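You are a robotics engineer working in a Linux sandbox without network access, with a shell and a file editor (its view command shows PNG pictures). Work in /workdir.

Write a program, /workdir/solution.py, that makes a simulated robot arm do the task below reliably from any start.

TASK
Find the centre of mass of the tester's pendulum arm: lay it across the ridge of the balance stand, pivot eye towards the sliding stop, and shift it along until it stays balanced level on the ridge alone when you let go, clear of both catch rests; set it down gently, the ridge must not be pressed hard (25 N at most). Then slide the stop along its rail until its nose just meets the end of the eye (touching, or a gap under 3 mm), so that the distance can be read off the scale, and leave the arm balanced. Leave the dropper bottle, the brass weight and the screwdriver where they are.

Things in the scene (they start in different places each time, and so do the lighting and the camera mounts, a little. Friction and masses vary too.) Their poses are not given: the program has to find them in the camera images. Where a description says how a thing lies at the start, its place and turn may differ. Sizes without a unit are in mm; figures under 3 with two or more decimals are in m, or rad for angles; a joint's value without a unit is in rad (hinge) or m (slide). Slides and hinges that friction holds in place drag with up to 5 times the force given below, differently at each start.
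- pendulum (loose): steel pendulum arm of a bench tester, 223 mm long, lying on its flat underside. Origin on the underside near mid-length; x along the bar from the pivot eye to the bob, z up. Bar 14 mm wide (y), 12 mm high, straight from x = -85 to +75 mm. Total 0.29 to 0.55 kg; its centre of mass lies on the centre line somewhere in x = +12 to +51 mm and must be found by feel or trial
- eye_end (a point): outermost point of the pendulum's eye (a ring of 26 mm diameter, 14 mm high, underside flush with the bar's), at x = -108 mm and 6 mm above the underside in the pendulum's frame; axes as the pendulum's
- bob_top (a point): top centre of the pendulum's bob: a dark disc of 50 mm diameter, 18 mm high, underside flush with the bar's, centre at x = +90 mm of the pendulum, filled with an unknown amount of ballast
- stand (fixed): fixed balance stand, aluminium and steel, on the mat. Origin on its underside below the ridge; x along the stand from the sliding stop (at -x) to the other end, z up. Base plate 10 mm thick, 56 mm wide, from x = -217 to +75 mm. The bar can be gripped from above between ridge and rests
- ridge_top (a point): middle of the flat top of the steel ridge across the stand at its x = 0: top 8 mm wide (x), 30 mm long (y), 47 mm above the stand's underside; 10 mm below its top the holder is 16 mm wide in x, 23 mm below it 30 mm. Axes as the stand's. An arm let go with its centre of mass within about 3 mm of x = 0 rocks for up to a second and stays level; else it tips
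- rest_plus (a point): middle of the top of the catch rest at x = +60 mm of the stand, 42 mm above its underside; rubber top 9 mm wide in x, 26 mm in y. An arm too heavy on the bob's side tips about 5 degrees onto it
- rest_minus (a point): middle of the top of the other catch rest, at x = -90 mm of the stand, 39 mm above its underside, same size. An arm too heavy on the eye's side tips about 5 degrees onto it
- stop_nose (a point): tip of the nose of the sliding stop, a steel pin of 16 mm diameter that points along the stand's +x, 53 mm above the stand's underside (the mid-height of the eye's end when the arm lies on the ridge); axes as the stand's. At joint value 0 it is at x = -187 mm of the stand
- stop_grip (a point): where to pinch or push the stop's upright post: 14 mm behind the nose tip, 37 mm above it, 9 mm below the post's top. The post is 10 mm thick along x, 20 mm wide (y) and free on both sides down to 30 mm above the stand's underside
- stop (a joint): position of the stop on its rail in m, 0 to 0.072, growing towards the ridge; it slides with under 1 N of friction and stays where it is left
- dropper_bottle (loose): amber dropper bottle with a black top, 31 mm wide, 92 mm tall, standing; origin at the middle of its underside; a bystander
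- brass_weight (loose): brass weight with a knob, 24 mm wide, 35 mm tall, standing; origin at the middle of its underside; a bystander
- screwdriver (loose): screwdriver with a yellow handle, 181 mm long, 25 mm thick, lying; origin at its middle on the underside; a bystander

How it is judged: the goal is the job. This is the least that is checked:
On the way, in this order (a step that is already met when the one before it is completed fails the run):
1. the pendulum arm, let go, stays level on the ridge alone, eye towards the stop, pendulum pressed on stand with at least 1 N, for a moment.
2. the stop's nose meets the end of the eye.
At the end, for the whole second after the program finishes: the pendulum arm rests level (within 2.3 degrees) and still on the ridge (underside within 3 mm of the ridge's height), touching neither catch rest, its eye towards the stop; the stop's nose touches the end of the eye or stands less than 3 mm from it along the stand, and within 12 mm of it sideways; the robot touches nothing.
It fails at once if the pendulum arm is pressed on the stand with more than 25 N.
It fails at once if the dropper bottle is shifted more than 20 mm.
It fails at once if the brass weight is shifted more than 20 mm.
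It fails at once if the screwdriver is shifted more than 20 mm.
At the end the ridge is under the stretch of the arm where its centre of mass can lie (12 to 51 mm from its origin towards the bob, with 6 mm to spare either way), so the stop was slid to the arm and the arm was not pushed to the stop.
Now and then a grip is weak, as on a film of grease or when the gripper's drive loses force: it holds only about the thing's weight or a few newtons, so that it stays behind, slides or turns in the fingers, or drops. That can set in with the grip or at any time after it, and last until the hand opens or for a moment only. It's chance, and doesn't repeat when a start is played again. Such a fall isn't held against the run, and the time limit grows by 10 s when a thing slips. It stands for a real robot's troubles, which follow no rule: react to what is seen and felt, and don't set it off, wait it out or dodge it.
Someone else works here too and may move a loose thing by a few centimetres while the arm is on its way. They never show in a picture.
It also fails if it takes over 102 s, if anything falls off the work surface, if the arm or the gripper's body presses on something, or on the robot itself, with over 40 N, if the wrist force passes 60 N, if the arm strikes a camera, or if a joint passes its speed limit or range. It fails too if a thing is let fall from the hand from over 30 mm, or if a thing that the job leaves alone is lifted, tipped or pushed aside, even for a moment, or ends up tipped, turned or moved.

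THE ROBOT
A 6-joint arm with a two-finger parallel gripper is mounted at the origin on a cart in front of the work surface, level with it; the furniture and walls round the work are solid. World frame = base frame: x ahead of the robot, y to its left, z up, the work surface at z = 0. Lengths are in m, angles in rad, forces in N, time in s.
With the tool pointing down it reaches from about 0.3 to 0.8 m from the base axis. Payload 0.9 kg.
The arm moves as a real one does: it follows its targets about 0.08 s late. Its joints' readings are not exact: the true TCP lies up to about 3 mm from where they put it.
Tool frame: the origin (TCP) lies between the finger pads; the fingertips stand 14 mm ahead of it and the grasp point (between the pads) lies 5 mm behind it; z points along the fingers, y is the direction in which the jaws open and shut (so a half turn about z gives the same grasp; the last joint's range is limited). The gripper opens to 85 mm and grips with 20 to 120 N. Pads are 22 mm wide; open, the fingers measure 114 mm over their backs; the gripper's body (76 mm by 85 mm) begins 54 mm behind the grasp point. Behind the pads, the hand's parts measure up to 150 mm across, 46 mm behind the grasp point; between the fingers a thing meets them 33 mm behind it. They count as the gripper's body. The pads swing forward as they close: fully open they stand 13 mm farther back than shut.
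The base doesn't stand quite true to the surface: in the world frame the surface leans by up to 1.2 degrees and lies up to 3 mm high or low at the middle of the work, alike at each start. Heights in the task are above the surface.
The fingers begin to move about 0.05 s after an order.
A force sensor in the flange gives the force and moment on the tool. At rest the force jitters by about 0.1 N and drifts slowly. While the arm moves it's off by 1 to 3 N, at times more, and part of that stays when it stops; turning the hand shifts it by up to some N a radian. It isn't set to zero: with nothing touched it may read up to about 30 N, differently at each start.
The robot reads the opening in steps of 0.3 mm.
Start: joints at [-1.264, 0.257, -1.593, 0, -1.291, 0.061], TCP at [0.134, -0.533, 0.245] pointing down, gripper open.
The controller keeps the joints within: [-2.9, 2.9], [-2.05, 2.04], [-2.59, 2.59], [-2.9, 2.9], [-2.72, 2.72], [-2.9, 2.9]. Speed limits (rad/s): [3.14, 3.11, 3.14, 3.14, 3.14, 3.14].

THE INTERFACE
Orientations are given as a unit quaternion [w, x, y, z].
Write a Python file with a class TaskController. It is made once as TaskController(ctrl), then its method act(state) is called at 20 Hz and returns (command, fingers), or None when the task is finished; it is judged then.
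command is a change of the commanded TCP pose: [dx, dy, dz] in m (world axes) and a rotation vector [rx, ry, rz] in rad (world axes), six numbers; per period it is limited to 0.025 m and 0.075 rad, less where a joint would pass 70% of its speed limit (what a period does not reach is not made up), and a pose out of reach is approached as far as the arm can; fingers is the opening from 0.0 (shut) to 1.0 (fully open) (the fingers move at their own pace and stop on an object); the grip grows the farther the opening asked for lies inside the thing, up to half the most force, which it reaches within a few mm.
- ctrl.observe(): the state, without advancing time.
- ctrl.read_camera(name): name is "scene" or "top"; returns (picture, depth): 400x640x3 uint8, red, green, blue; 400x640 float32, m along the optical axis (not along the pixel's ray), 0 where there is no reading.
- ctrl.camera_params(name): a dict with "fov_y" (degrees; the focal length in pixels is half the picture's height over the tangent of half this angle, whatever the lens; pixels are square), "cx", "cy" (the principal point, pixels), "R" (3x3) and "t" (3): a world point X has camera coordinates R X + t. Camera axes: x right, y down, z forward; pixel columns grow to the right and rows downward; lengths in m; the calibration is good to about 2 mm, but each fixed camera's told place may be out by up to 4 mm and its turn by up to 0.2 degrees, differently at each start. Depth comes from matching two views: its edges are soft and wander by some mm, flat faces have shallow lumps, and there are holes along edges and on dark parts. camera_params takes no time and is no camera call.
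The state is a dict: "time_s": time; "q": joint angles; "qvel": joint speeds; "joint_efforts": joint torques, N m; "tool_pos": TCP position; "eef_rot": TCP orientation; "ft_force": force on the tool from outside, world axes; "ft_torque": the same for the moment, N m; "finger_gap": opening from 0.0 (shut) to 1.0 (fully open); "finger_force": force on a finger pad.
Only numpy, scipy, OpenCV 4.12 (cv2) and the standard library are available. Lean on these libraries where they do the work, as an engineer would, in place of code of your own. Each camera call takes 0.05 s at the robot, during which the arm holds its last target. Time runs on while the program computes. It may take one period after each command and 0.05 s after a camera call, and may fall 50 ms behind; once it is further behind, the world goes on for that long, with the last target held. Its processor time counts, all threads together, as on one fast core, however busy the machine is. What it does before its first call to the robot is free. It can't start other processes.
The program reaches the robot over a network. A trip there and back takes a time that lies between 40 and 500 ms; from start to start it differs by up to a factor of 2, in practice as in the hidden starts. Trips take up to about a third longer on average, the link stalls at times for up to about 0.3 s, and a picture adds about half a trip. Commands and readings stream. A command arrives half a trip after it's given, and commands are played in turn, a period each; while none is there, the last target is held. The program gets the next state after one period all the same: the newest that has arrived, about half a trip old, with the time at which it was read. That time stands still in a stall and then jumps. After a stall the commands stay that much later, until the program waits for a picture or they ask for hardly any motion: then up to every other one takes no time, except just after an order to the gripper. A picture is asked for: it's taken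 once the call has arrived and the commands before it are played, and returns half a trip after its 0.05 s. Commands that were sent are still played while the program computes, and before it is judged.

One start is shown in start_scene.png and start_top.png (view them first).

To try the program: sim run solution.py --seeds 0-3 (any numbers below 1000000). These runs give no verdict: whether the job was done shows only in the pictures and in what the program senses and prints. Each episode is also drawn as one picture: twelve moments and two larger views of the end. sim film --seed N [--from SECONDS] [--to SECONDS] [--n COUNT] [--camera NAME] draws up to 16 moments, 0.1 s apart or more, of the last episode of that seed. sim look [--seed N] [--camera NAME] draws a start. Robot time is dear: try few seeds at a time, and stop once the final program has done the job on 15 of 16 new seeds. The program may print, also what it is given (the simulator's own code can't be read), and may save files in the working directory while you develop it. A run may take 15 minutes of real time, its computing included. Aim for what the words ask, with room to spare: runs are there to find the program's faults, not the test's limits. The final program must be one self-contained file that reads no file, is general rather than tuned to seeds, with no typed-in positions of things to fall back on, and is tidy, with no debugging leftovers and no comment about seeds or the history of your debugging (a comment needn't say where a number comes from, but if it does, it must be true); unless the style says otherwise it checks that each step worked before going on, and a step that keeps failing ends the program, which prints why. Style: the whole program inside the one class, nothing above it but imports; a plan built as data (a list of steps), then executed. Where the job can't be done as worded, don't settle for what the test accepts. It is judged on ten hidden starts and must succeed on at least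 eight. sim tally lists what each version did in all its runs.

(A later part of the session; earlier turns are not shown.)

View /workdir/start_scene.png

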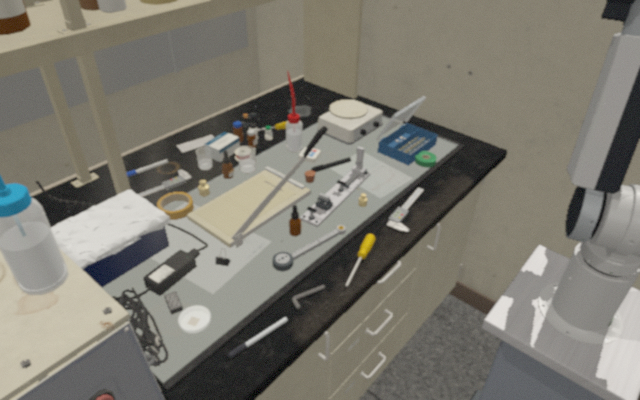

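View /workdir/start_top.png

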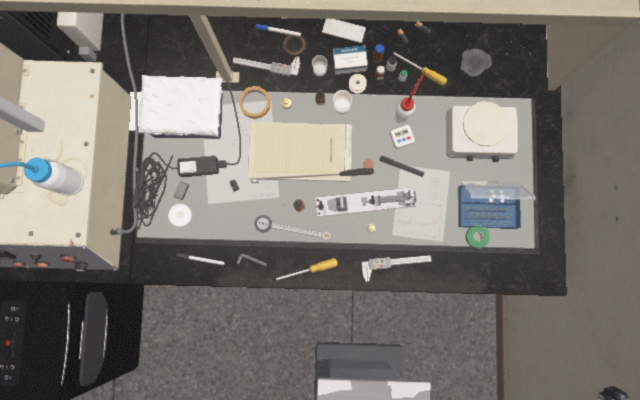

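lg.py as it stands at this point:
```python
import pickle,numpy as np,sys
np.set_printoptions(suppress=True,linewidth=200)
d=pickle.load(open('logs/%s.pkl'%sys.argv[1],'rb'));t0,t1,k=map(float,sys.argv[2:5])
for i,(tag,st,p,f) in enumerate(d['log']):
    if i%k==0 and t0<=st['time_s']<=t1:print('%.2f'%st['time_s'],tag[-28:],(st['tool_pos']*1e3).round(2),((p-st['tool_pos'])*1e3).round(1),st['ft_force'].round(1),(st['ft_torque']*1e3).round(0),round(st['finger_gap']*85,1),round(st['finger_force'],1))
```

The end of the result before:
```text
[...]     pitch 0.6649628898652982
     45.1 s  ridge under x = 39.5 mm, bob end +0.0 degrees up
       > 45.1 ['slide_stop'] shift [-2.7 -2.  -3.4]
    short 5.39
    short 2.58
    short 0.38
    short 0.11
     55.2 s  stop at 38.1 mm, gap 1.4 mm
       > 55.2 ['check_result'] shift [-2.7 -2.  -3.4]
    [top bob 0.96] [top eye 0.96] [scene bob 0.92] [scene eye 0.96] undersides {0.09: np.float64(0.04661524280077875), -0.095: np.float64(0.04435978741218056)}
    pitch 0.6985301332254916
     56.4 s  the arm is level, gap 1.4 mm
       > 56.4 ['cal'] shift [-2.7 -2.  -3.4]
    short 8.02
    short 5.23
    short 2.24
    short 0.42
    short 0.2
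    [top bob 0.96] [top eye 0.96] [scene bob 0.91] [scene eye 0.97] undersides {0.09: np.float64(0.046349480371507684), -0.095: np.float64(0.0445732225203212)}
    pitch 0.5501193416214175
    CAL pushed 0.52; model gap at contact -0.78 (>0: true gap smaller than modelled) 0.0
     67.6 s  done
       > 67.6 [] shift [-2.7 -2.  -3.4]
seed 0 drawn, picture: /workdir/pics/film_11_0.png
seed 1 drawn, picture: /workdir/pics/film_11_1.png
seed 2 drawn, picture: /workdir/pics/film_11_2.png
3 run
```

```bash
cd /workdir; sim film --seed 0 --from 40 --to 49 --n 12; sim film --seed 1 --from 40 --to 47 --n 12; python3 lg.py 1614 41 48.5 3|cut -c1-140; echo; python3 lg.py 8153 41 46 3|cut -c1-140; echo;  python3 lg.py 8153 6 10 2|cut -c1-140;echo;  python3 lg.py 1614 6 9.2 2|cut -c1-140
```

View /workdir/pics/film_11_0.png

View /workdir/pics/film_11_1.png

```text
picture: /workdir/pics/part_0_0.png
picture: /workdir/pics/part_1_1.png
41.11 grip_arm/travel/move [613.27  69.78 149.4 ] [  9.4  13.4 -32. ] [-2.9 -6.2 -8.1] [-247.   44.   60.] 38.1 0.0
41.25 grip_arm/travel/move [615.85  71.11 139.39] [  6.8  12.1 -32.9] [-2.1 -6.4 -7.7] [-235.   12.   61.] 38.1 0.0
41.39 grip_arm/travel/move [614.03  71.41 117.95] [ 15.   14.8 -11.4] [-1.6 -5.7 -8.4] [-235.   30.   64.] 38.1 0.0
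41.55 grip_arm/travel/move [613.16  71.73 107.55] [19.4 16.1 -0.9] [-3.2 -6.1 -7.9] [-231.   54.   65.] 38.1 0.0
41.70 grip_arm/move [620.62  75.16 107.93] [11.9 12.7 -9.3] [-1.5 -6.6 -8.2] [-217.  -17.   66.] 38.1 0.0
41.85 grip_arm/move [622.61  77.45 107.13] [ 10.   10.4 -19.6] [-3.  -6.7 -8.6] [-260.  -10.   62.] 38.1 0.0
42.01 grip_arm/wait [624.92  80.4  100.44] [  7.6   7.4 -14.1] [-1.4 -6.2 -8.6] [-268.   -5.   54.] 38.1 0.0
42.41 grip_arm/descend/read_wrench [623.92  77.78  89.41] [ 8.6 10.  -3. ] [-1.8 -6.1 -8.6] [-310.    2.   65.] 38.1 0.0
42.56 grip_arm/descend [623.73  77.37  89.18] [ 8.8 10.4 -5. ] [-2.  -5.9 -8.4] [-324.  -10.   69.] 38.1 0.0
42.72 grip_arm/descend [623.91  76.94  88.87] [ 8.7 10.9 -7. ] [-1.6 -6.  -8.3] [-316.   -7.   54.] 38.1 0.0
42.86 grip_arm/descend [623.82  76.87  86.8 ] [ 8.7 10.9 -7.1] [-1.7 -5.7 -8.5] [-318.   -4.   64.] 38.1 0.0
43.02 grip_arm/descend [623.69  76.8   84.06] [ 8.9 11.  -6.6] [-2.  -6.  -8.4] [-324.   10.   54.] 38.1 0.0
43.17 grip_arm/descend [623.66  76.78  81.74] [ 8.9 11.  -6.5] [-1.5 -5.8 -8.4] [-323.    3.   61.] 38.1 0.0
43.31 grip_arm/descend [623.67  76.78  79.61] [ 8.9 11.  -6.6] [-1.7 -6.7 -8.1] [-311.   14.   61.] 38.1 0.0
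43.47 grip_arm/descend [623.67  76.79  77.24] [ 8.9 11.  -6.5] [-1.7 -6.2 -8.7] [-326.    5.   71.] 38.1 0.0
43.62 grip_arm/descend [623.67  76.79  75.01] [ 8.9 11.  -6.5] [-1.6 -6.1 -8.3] [-317.    6.   67.] 38.1 0.0
43.77 grip_arm/descend [623.66  76.79  72.77] [ 8.9 11.  -6.5] [-2.  -6.2 -8.1] [-325.   -0.   51.] 38.1 0.0
43.88 grip_arm/descend [623.67  76.78  71.16] [ 8.9 11.  -5.8] [-1.5 -6.5 -8.4] [-319.   10.   76.] 38.1 0.0
44.07 grip_arm/descend [623.62  76.78  68.38] [ 8.9 11.  -3. ] [-1.8 -6.6 -8.7] [-330.   -0.   63.] 38.1 0.0
44.20 grip_arm/descend [623.58  76.78  67.98] [ 9.  11.  -2.6] [-1.9 -6.1 -8.6] [-328.    0.   74.] 38.1 0.0
44.37 grip_arm/set_fingers [623.59  76.78  67.97] [ 9.  11.  -2.6] [-1.8 -6.2 -8.8] [-319.   14.   67.] 38.1 0.0
44.52 grip_arm/set_fingers [623.59  76.79  67.98] [ 9.  11.  -2.6] [-1.8 -6.1 -8.6] [-333.    4.   67.] 38.1 0.0
44.66 grip_arm/set_fingers/wait [623.92  76.78  68.02] [ 8.6 11.  -2.6] [-1.1 -6.1 -7.8] [-319.  -44.   52.] 23.8 0.1
44.81 grip_arm/set_fingers/wait [623.86  76.64  67.95] [ 8.7 11.2 -2.6] [-4.  -8.1 -4.6] [-468.  303.  203.] 13.1 19.9
44.95 grip_arm/set_fingers/wait [623.89  76.64  67.96] [ 8.7 11.2 -2.6] [-2.7 -7.3 -5.5] [-493.  154.  106.] 13.1 20.5
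45.10 lift_arm/move [623.89  76.63  67.96] [ 8.7 11.2  0.4] [-2.7 -7.1 -5.7] [-500.  162.  110.] 13.1 20.5
45.27 lift_arm/move [623.82  76.63  67.98] [ 8.7 11.2  6.5] [-1.1 -6.  -6.3] [-315. -192.  110.] 13.1 20.4
45.42 lift_arm/move [621.17  73.98  68.84] [11.4 13.8 10.1] [ -1.4  -6.4 -10.6] [-335.  -89.   25.] 13.1 20.4
45.56 lift_arm/settle/wait [620.77  75.25  73.48] [11.8 12.6  5.9] [ -3.1  -7.4 -14. ] [-529.  137.  147.] 13.1 19.9
45.72 lift_arm/settle/wait [622.37  77.16  79.75] [10.2 10.7 -0.4] [ -1.8  -5.3 -13.4] [-403.   -1.   69.] 13.1 19.9
45.87 lift_arm/settle/wait [622.95  77.17  81.2 ] [ 9.6 10.6 -1.8] [ -2.   -6.1 -14.1] [-428.   28.   54.] 11.3 60.9
46.02 lift_arm/settle/wait [623.21  77.21  81.62] [ 9.4 10.6 -2.2] [ -1.8  -6.1 -14. ] [-415.   34.   54.] 11.3 60.9
46.17 lift_arm/settle/wait [623.42  77.25  81.92] [ 9.1 10.6 -2.5] [ -2.1  -6.2 -13.7] [-413.   50.   57.] 11.3 60.9
46.85 carry_arm/move [623.6   77.17  82.13] [ 9.  10.6 -1.1] [ -2.1  -6.3 -13.9] [-437.   29.   54.] 11.3 60.9
46.99 carry_arm/move [623.63  77.17  82.19] [11.5  9.3 -0.6] [ -2.1  -6.2 -14.2] [-438.   43.   61.] 11.3 60.9
47.14 carry_arm/move [623.73  77.16  84.26] [13.9  8.  -2.7] [ -2.4  -5.7 -13.1] [-369.   71.   79.] 11.3 60.9
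47.28 carry_arm/settle/wait [628.54  75.71  88.19] [ 9.1  9.5 -6.6] [ -1.9  -5.9 -11.2] [-291.   24.  128.] 10.2 58.4
47.44 carry_arm/settle/wait [629.83  74.2   86.75] [ 7.8 11.  -5.1] [ -2.   -5.5 -12.1] [-178.   56.   89.] 9.9 59.0
47.60 carry_arm/settle/wait [629.5   74.13  85.69] [ 8.2 11.1 -4.1] [ -2.1  -6.9 -11.8] [-397.   59.   70.] 9.9 59.4
47.74 carry_arm/settle/wait [629.35  74.08  85.19] [ 8.3 11.1 -3.6] [ -2.4  -7.5 -11.1] [-501.   59.   66.] 9.9 59.5
47.90 carry_arm/settle/wait [629.28  74.07  84.92] [ 8.4 11.1 -3.3] [ -1.9  -7.6 -11.2] [-520.   48.   66.] 9.9 59.6
48.04 eck_hold/abandon/settle/wait [629.25  74.07  84.82] [ 8.4 11.1 -3.2] [ -2.   -7.6 -11. ] [-491.   15.   64.] 9.9 59.6
48.19 eck_hold/abandon/settle/wait [629.24  74.07  84.78] [ 8.4 11.1 -3.2] [ -1.9  -7.5 -11.3] [-505.   22.   59.] 9.9 59.6
48.34 find_arm/travel/move [629.24  74.08  84.76] [ 8.4 11.1 -1.8] [ -1.9  -7.5 -11.3] [-499.   43.   60.] 9.9 59.7
48.50 find_arm/travel/move [629.24  74.07  84.76] [ 8.4 11.1 12. ] [ -2.1  -7.8 -11.1] [-503.   37.   55.] 9.9 59.7

41.07 grip_arm/travel/move [614.34 106.41 151.46] [ 12.2  15.7 -27.1] [-3.1  2.8 -1.7] [ 4. 21. 73.] 38.1 0.0
41.21 grip_arm/travel/move [615.18 108.36 150.35] [ 11.3  13.8 -42. ] [-4.1  1.4 -1.5] [-16.  58.  65.] 38.1 0.0
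41.36 grip_arm/travel/move [617.5  109.62 136.49] [ 13.1  11.4 -29.6] [-2.6  2.4 -0.1] [-5. 22. 64.] 38.1 0.0
41.51 grip_arm/travel/move [615.51 109.7  114.59] [19.2 10.2 -7.7] [-3.1  1.6 -2.2] [ 2. 15. 69.] 38.1 0.0
41.65 grip_arm/move [615.19 109.76 107.86] [19.6 10.2 -8.5] [-4.8  2.1 -2.8] [-21.  96.  78.] 38.1 0.0
41.81 grip_arm/move [622.31 110.49 107.79] [ 12.4   9.4 -16. ] [-4.1  1.9 -1.6] [-26.  -6.  85.] 38.1 0.0
41.96 grip_arm [621.58 110.95 101.53] [13.2  9.  -9.7] [-4.2  2.1 -0.9] [-22.  21.  76.] 38.1 0.0
42.40 grip_arm/descend [623.   108.51  93.96] [11.7 11.4 -2.9] [-4.1  1.8 -1.4] [-70.  11.  75.] 38.1 0.0
42.55 grip_arm/descend [623.27 108.6   94.14] [11.5 11.3 -5.3] [-3.7  2.1 -1.7] [-84.   5.  76.] 38.1 0.0
42.71 grip_arm/descend [624.07 108.79  94.16] [10.7 11.2 -7.5] [-4.2  1.9 -1.7] [-64.  14.  69.] 38.1 0.0
42.85 grip_arm/descend [624.89 108.71  93.07] [ 9.9 11.2 -8.6] [-4.4  1.4 -1.6] [-82.  24.  76.] 38.1 0.0
43.00 grip_arm/descend [625.42 108.57  90.71] [ 9.3 11.4 -8.5] [-3.8  1.4 -1.4] [-68.  19.  64.] 38.1 0.0
43.13 grip_arm/descend [625.   108.45  88.21] [ 9.7 11.5 -8.2] [-4.2  1.9 -1.3] [-67.  27.  81.] 38.1 0.0
43.30 grip_arm/descend [624.23 108.31  85.03] [10.5 11.6 -7.2] [-3.7  2.4 -1.4] [-64.  23.  73.] 38.1 0.0
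43.44 grip_arm/descend [623.99 108.25  82.74] [10.8 11.7 -7.1] [-3.9  2.2 -1.4] [-63.  14.  61.] 38.1 0.0
43.59 grip_arm/descend [623.84 108.24  80.4 ] [10.9 11.7 -7. ] [-4.   1.8 -1.3] [-68.  14.  67.] 38.1 0.0
43.75 grip_arm/descend [623.89 108.25  78.1 ] [10.9 11.7 -6.9] [-3.6  1.8  0.7] [ 29. -69.  63.] 38.1 1.0
43.89 grip_arm/descend [623.89 108.28  76.04] [10.9 11.7 -5.2] [-3.2  1.2 -0.5] [ -45. -102.   65.] 38.1 0.3
44.04 grip_arm/descend [623.61 108.17  73.78] [11.1 11.8 -3. ] [-3.9  2.2 -1.1] [-58. -21.  72.] 38.1 0.1
44.18 grip_arm/descend [623.64 108.17  73.56] [11.1 11.8 -2.7] [-3.7  2.  -0.9] [-45. -16.  72.] 38.1 0.1
44.35 grip_arm/set_fingers [623.63 108.17  73.54] [11.1 11.8 -2.7] [-3.7  1.9 -1.2] [-57. -21.  72.] 38.1 0.1
44.50 grip_arm/set_fingers [623.68 108.18  73.56] [11.1 11.8 -2.7] [-1.6  2.2 -0.8] [ -21. -430.   45.] 37.5 1.1
44.65 grip_arm/set_fingers/wait [623.76 108.22  73.49] [11.  11.7 -2.7] [-3.9  1.8 -2.2] [-76.  37.  71.] 22.7 0.0
44.80 grip_arm/set_fingers/wait [623.79 108.23  73.53] [11.  11.7 -2.7] [-3.7  1.7 -1.7] [-95.  -7.  64.] 12.8 0.0
44.95 grip_arm/set_fingers/wait [623.78 108.22  73.52] [11.  11.7 -2.7] [-3.7  1.6 -2. ] [-83.  16.  58.] 12.8 0.0
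45.09 grip_arm/set_fingers [623.79 108.23  73.53] [11.  11.7 -2.7] [-3.7  1.5 -2. ] [-85.  15.  75.] 12.8 0.0
45.25 grip_arm/set_fingers [623.78 108.22  73.52] [11.  11.7 -2.7] [-3.7  1.5 -1.7] [-97.  12.  77.] 18.0 0.0
45.40 grip_arm/set_fingers/wait [623.78 108.23  73.53] [11.  11.7 -2.7] [-3.8  1.4 -1.7] [-87.  15.  67.] 32.8 0.0
45.55 grip_arm/set_fingers/wait [623.77 108.22  73.51] [11.  11.7 -2.7] [-3.8  1.6 -1.9] [-87.   7.  67.] 38.1 0.0
45.70 grip_arm/set_fingers/wait [623.78 108.22  73.52] [11.  11.7 -2.7] [-3.7  1.4 -1.7] [-81.  12.  73.] 38.1 0.0
45.85 find_arm/travel/move [623.78 108.22  73.52] [11.  11.7  6.7] [-3.8  1.7 -2. ] [-85.  13.  76.] 38.1 0.0
46.00 find_arm/travel/move [623.44 108.17  73.51] [11.3 11.8 24. ] [-3.5  1.9 -1.7] [-54.   3.  78.] 38.1 0.0

6.07 stop_back/pinch_post/descend [661.16 -93.78 105.51] [11.  11.8 -4.3] [ 2.3  0.5 -1.4] [11. 21. 30.] 50.0 0.0
6.17 stop_back/pinch_post/descend [661.   -93.77 103.93] [11.2 11.7 -2.7] [ 1.6  0.5 -2.1] [ 3. 46. 18.] 50.0 0.0
6.27 stop_back/pinch_post/descend [661.02 -93.77 103.87] [11.2 11.8 -2.7] [ 1.4  0.8 -1.8] [16. 26.  6.] 50.0 0.0
6.37 _back/pinch_post/read_wrench [661.02 -93.76 103.86] [11.2 11.7 -2.7] [ 1.4  0.6 -2. ] [12. 31. 14.] 50.0 0.0
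6.47 _back/pinch_post/read_wrench [661.02 -93.77 103.88] [11.1 11.8 -2.7] [ 1.5  0.9 -1.9] [ 1. 36. 19.] 50.0 0.0
6.57 _back/pinch_post/set_fingers [661.02 -93.78 103.88] [11.1 11.8 -2.7] [ 1.6  0.9 -1.9] [20. 33. 20.] 50.0 0.0
6.67 _back/pinch_post/set_fingers [661.02 -93.78 103.87] [11.2 11.8 -2.7] [ 1.4  0.7 -1.6] [22. 27. 23.] 50.0 0.0
6.76 _back/pinch_post/set_fingers [661.02 -93.77 103.88] [11.2 11.7 -2.7] [ 1.4  0.9 -1.8] [ 8. 26. 19.] 46.8 0.0
6.87 _back/pinch_post/set_fingers [661.02 -93.77 103.86] [11.2 11.8 -2.7] [ 1.6  0.8 -2. ] [10. 41. 19.] 38.4 0.0
6.97 _back/pinch_post/set_fingers [661.02 -93.67 103.86] [11.1 11.6 -2.7] [ 1.8  0.8 -1.7] [15. 27. 14.] 30.5 0.0
7.06 /pinch_post/set_fingers/wait [661.03 -93.67 103.87] [11.1 11.6 -2.7] [ 1.8  0.8 -1.9] [15. 30. 22.] 23.0 0.0
7.17 /pinch_post/set_fingers/wait [661.04 -93.68 103.86] [11.1 11.7 -2.7] [ 1.9 -0.1 -0.9] [-171.  -24.    2.] 14.2 0.6
7.27 /pinch_post/set_fingers/wait [661.07 -93.69 103.92] [11.1 11.7 -2.7] [ 1.  -0.2  2.2] [-52. 119.  11.] 9.3 21.6
7.37 /pinch_post/set_fingers/wait [661.07 -93.7  103.91] [11.1 11.7 -2.7] [ 0.8 -0.1  2.1] [-80. 139.  -3.] 9.3 22.0
7.47 draw_stop_back [661.07 -93.69 103.93] [11.2 11.2 -2.7] [ 0.9 -0.1  2.3] [-63. 142.   7.] 9.3 22.0
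7.56 draw_stop_back [661.07 -93.68 103.93] [11.3 10.2 -2.7] [ 0.9 -0.1  2.1] [-63. 133.  -6.] 9.3 22.0
7.67 draw_stop_back [661.07 -93.69 103.92] [11.4  9.2 -2.7] [ 0.9 -0.1  2.1] [-74. 116.   5.] 9.3 22.0
7.77 draw_stop_back [661.06 -93.68 103.92] [11.6  8.2 -2.7] [0.8 0.  2.1] [-92. 129.   1.] 9.3 22.0
7.86 draw_stop_back [661.07 -93.7  103.93] [11.7  7.3 -2.7] [ 1.  -0.3  2. ] [-109.  124.    9.] 9.3 22.0
7.97 draw_stop_back [661.08 -93.9  103.93] [11.8  6.5 -2.7] [1.6 1.8 0.1] [289.  92.  15.] 9.3 21.8
8.06 draw_stop_back [661.21 -94.92 103.97] [11.8  6.6 -2.8] [ 1.5  2.8 -2.8] [300.  -7.  13.] 9.3 21.6
8.17 draw_stop_back [661.51 -96.87 103.94] [11.7  7.5 -2.7] [ 0.4  1.9 -2.1] [231. 351.  27.] 9.3 21.8
8.27 draw_stop_back [661.73 -98.5  103.93] [11.6  8.2 -2.7] [-0.2  2.  -2.7] [237. 323.  27.] 9.3 21.7
8.37 draw_stop_back [661.9  -99.81 103.92] [11.5  8.5 -2.7] [-0.2  1.8 -2.2] [239. 322.  12.] 9.3 21.7
8.47 draw_stop_back [ 662.07 -100.92  103.94] [11.5  8.7 -2.7] [ 0.2  2.1 -3.1] [233. 338.  23.] 9.3 21.7
8.57 draw_stop_back [ 662.19 -101.94  103.91] [11.5  8.7 -2.7] [ 0.2  5.8 -3.1] [979. 336.  47.] 9.0 21.7
8.67 draw_stop_back [ 662.21 -101.99  103.91] [11.6  7.8 -2.7] [-0.8  7.7 -2.4] [1255.  462.   68.] 9.0 21.8
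8.77 _stop_back/release_post/wait [ 662.23 -102.06  103.89] [12.3  2.7 -2.7] [-1.   9.5 -1.6] [1650.  572.   70.] 9.0 21.9
8.86 _stop_back/release_post/wait [ 662.25 -102.14  103.89] [12.3  2.8 -2.7] [-1.9 11.6 -1. ] [2024.  674.   95.] 9.0 22.0
8.97 _stop_back/release_post/wait [ 662.28 -102.24  103.87] [12.3  2.9 -2.7] [-2.7 14.8 -0.7] [2603.  823.  115.] 9.0 22.0
9.07 _stop_back/release_post/wait [ 662.38 -102.65  103.79] [12.2  3.3 -2.6] [-5.3 26.4  4.7] [4775. 1331.  201.] 9.0 22.7
9.16 _stop_back/release_post/wait [ 662.38 -102.63  103.78] [12.2  3.3 -2.6] [-5.4 25.6  4.3] [4685. 1351.  180.] 9.0 22.6
9.27 _stop_back/release_post/wait [ 662.49 -104.04  103.85] [12.1  4.7 -2.6] [ 1.7  5.8 -5.7] [852.  38.  35.] 14.0 2.4
9.37 _stop_back/release_post/move [ 663.13 -109.52  104.28] [11.4 10.2 -1.8] [ 1.8  0.2 -1.9] [-10.  30.  25.] 28.5 0.0
9.47 _stop_back/release_post/move [ 663.37 -111.11  104.49] [11.2 11.8  6.8] [ 1.9  1.  -2.3] [20. 37.  4.] 34.9 0.0
9.57 _stop_back/release_post/move [ 663.49 -111.48  104.49] [11.1 12.1 20.1] [ 2.  1. -2.] [11. 20. 23.] 34.9 0.0
9.67 _stop_back/release_post/move [ 663.96 -111.61  105.25] [10.6 12.3 32.7] [ 2.6  0.8 -2.8] [14. -5. 27.] 34.9 0.0
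9.76 _stop_back/release_post/move [ 662.77 -111.49  111.55] [11.8 12.1 35.2] [ 1.9  0.5 -3. ] [26. 47. 18.] 34.9 0.0
9.86 find_arm/travel/move [ 663.32 -111.65  126.74] [11.3 12.3 21.4] [ 2.3  0.3 -2.4] [ 9. 54. 13.] 34.9 0.0
9.97 find_arm/travel/move [ 664.15 -111.79  143.28] [ 6.8 15.9  4.8] [ 1.4  0.8 -2.8] [18. 38. 18.] 34.9 0.0

6.00 stop_back/pinch_post/descend [609.04 -76.27 104.63] [ 8.9 11.  -3.5] [-3.1  2.8 -7.8] [ 26. 162.  32.] 50.0 0.0
6.09 stop_back/pinch_post/descend [608.89 -76.28 103.6 ] [ 9.1 11.  -2.4] [-3.6  2.6 -8.4] [ 26. 183.  44.] 50.0 0.0
6.20 stop_back/pinch_post/descend [608.92 -76.27 103.58] [ 9.1 11.  -2.4] [-3.7  2.6 -8.2] [  9. 156.  36.] 50.0 0.0
6.29 _back/pinch_post/read_wrench [608.93 -76.26 103.59] [ 9.  11.  -2.4] [-3.7  2.4 -8.3] [ 25. 170.  44.] 50.0 0.0
6.40 _back/pinch_post/read_wrench [608.92 -76.27 103.58] [ 9.1 11.  -2.4] [-3.7  2.5 -8.3] [ 18. 168.  44.] 50.0 0.0
6.50 _back/pinch_post/set_fingers [608.93 -76.27 103.59] [ 9.  11.  -2.4] [-3.5  2.8 -8.2] [ 14. 161.  45.] 50.0 0.0
6.60 _back/pinch_post/set_fingers [608.92 -76.27 103.59] [ 9.1 11.  -2.4] [-3.6  2.5 -8.2] [ 33. 157.  40.] 50.0 0.0
6.70 _back/pinch_post/set_fingers [608.93 -76.27 103.6 ] [ 9.  11.  -2.4] [-3.5  2.6 -8.3] [ 32. 145.  50.] 45.6 0.0
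6.79 _back/pinch_post/set_fingers [608.91 -76.26 103.58] [ 9.1 11.  -2.4] [-3.7  2.6 -8.4] [ 12. 172.  34.] 38.4 0.0
6.89 _back/pinch_post/set_fingers [608.91 -76.26 103.57] [ 9.1 11.  -2.4] [-3.7  2.5 -8.1] [ 33. 164.  38.] 30.2 0.0
7.00 /pinch_post/set_fingers/wait [608.94 -76.19 103.6 ] [ 9.  10.9 -2.4] [-3.5  5.4 -7.5] [342. 131.  31.] 21.5 0.5
7.09 /pinch_post/set_fingers/wait [608.95 -76.11 103.59] [ 9.  10.8 -2.4] [-3.7  3.7 -7.7] [222. 125.  40.] 14.2 0.5
7.20 /pinch_post/set_fingers/wait [608.98 -76.13 103.65] [ 9.  10.8 -2.5] [-4.8  3.7 -3.8] [315. 337.  38.] 9.3 25.7
7.28 /pinch_post/set_fingers/wait [608.97 -76.12 103.64] [ 9.  10.8 -2.5] [-4.7  3.6 -3.4] [301. 341.  35.] 9.3 25.7
7.39 /pinch_post/set_fingers/wait [608.97 -76.13 103.66] [ 9.  10.8 -2.5] [-4.8  3.5 -3.5] [314. 340.  46.] 9.3 25.7
7.50 draw_stop_back [608.97 -76.13 103.65] [ 8.9  9.8 -2.5] [-4.7  3.3 -3.5] [305. 341.  21.] 9.3 25.7
7.60 draw_stop_back [608.97 -76.14 103.66] [ 8.7  8.9 -2.5] [-4.9  3.4 -3.5] [301. 340.  20.] 9.3 25.7
7.70 draw_stop_back [608.97 -76.14 103.66] [ 8.6  7.9 -2.5] [-4.8  3.4 -3.4] [304. 344.  28.] 9.3 25.7
7.79 draw_stop_back [608.98 -76.14 103.66] [ 8.4  6.9 -2.5] [-4.6  3.6 -3.7] [286. 326.   2.] 9.3 25.7
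7.89 draw_stop_back [608.92 -76.55 103.65] [ 8.3  6.3 -2.5] [-4.4  4.1 -3.4] [385. 331. -12.] 9.3 25.7
8.00 _stop_back/release_post/wait [608.87 -76.87 103.62] [ 7.4 -0.  -2.5] [-3.3 12.6 -3.4] [2007.   66.   -3.] 9.3 26.0
8.10 _stop_back/release_post/wait [608.85 -76.95 103.6 ] [ 7.4  0.  -2.4] [-2.6 15.2 -1.7] [2446.  -19.   -2.] 9.3 26.2
8.19 _stop_back/release_post/wait [608.79 -77.49 103.46] [ 7.5  0.6 -2.3] [-0.8 32.4  7.2] [5718. -434.   73.] 9.3 27.6
8.30 _stop_back/release_post/wait [608.78 -77.6  103.48] [ 7.5  0.7 -2.3] [-0.1 35.   5.4] [6212. -554.   85.] 9.3 27.2
8.40 _stop_back/release_post/wait [608.76 -77.62 103.45] [ 7.5  0.7 -2.3] [ 0.4 33.5  2.8] [5751. -620.  122.] 9.9 15.1
8.49 _stop_back/release_post/wait [608.19 -82.88 103.6 ] [ 8.1  6.  -2.4] [-4.2  3.6 -9.1] [200. 225.  50.] 22.4 0.5
8.58 _stop_back/release_post/move [607.85 -86.58 103.78] [8.4 9.7 2.3] [-3.8  2.7 -8.9] [ 11. 186.  43.] 34.6 0.0
8.69 _stop_back/release_post/move [607.68 -87.93 103.81] [ 8.6 11.  13.9] [-4.   2.6 -8.5] [ 22. 171.  25.] 34.9 0.0
8.80 _stop_back/release_post/move [607.48 -88.23 103.86] [ 8.8 11.3 27.7] [-3.   2.7 -9.1] [ 25. 127.  42.] 34.9 0.0
8.90 _stop_back/release_post/move [604.73 -88.05 108.62] [11.5 11.1 34.5] [ -4.1   1.6 -10.2] [ 11. 196.  38.] 34.9 0.0
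9.00 _stop_back/release_post/move [605.69 -88.14 123.02] [10.6 11.2 25. ] [-4.1  1.4 -8.1] [ 18. 156.  40.] 34.9 0.0
9.10 find_arm/travel/move [607.14 -88.27 138.93] [ 8.7 12.   9.1] [-4.3  2.1 -8.5] [ 14. 166.  38.] 34.9 0.0
9.20 find_arm/travel/move [607.79 -88.32 149.58] [ 4.8 16.6 -1.5] [-3.6  1.7 -8.2] [ -0. 173.  32.] 34.9 0.0
```

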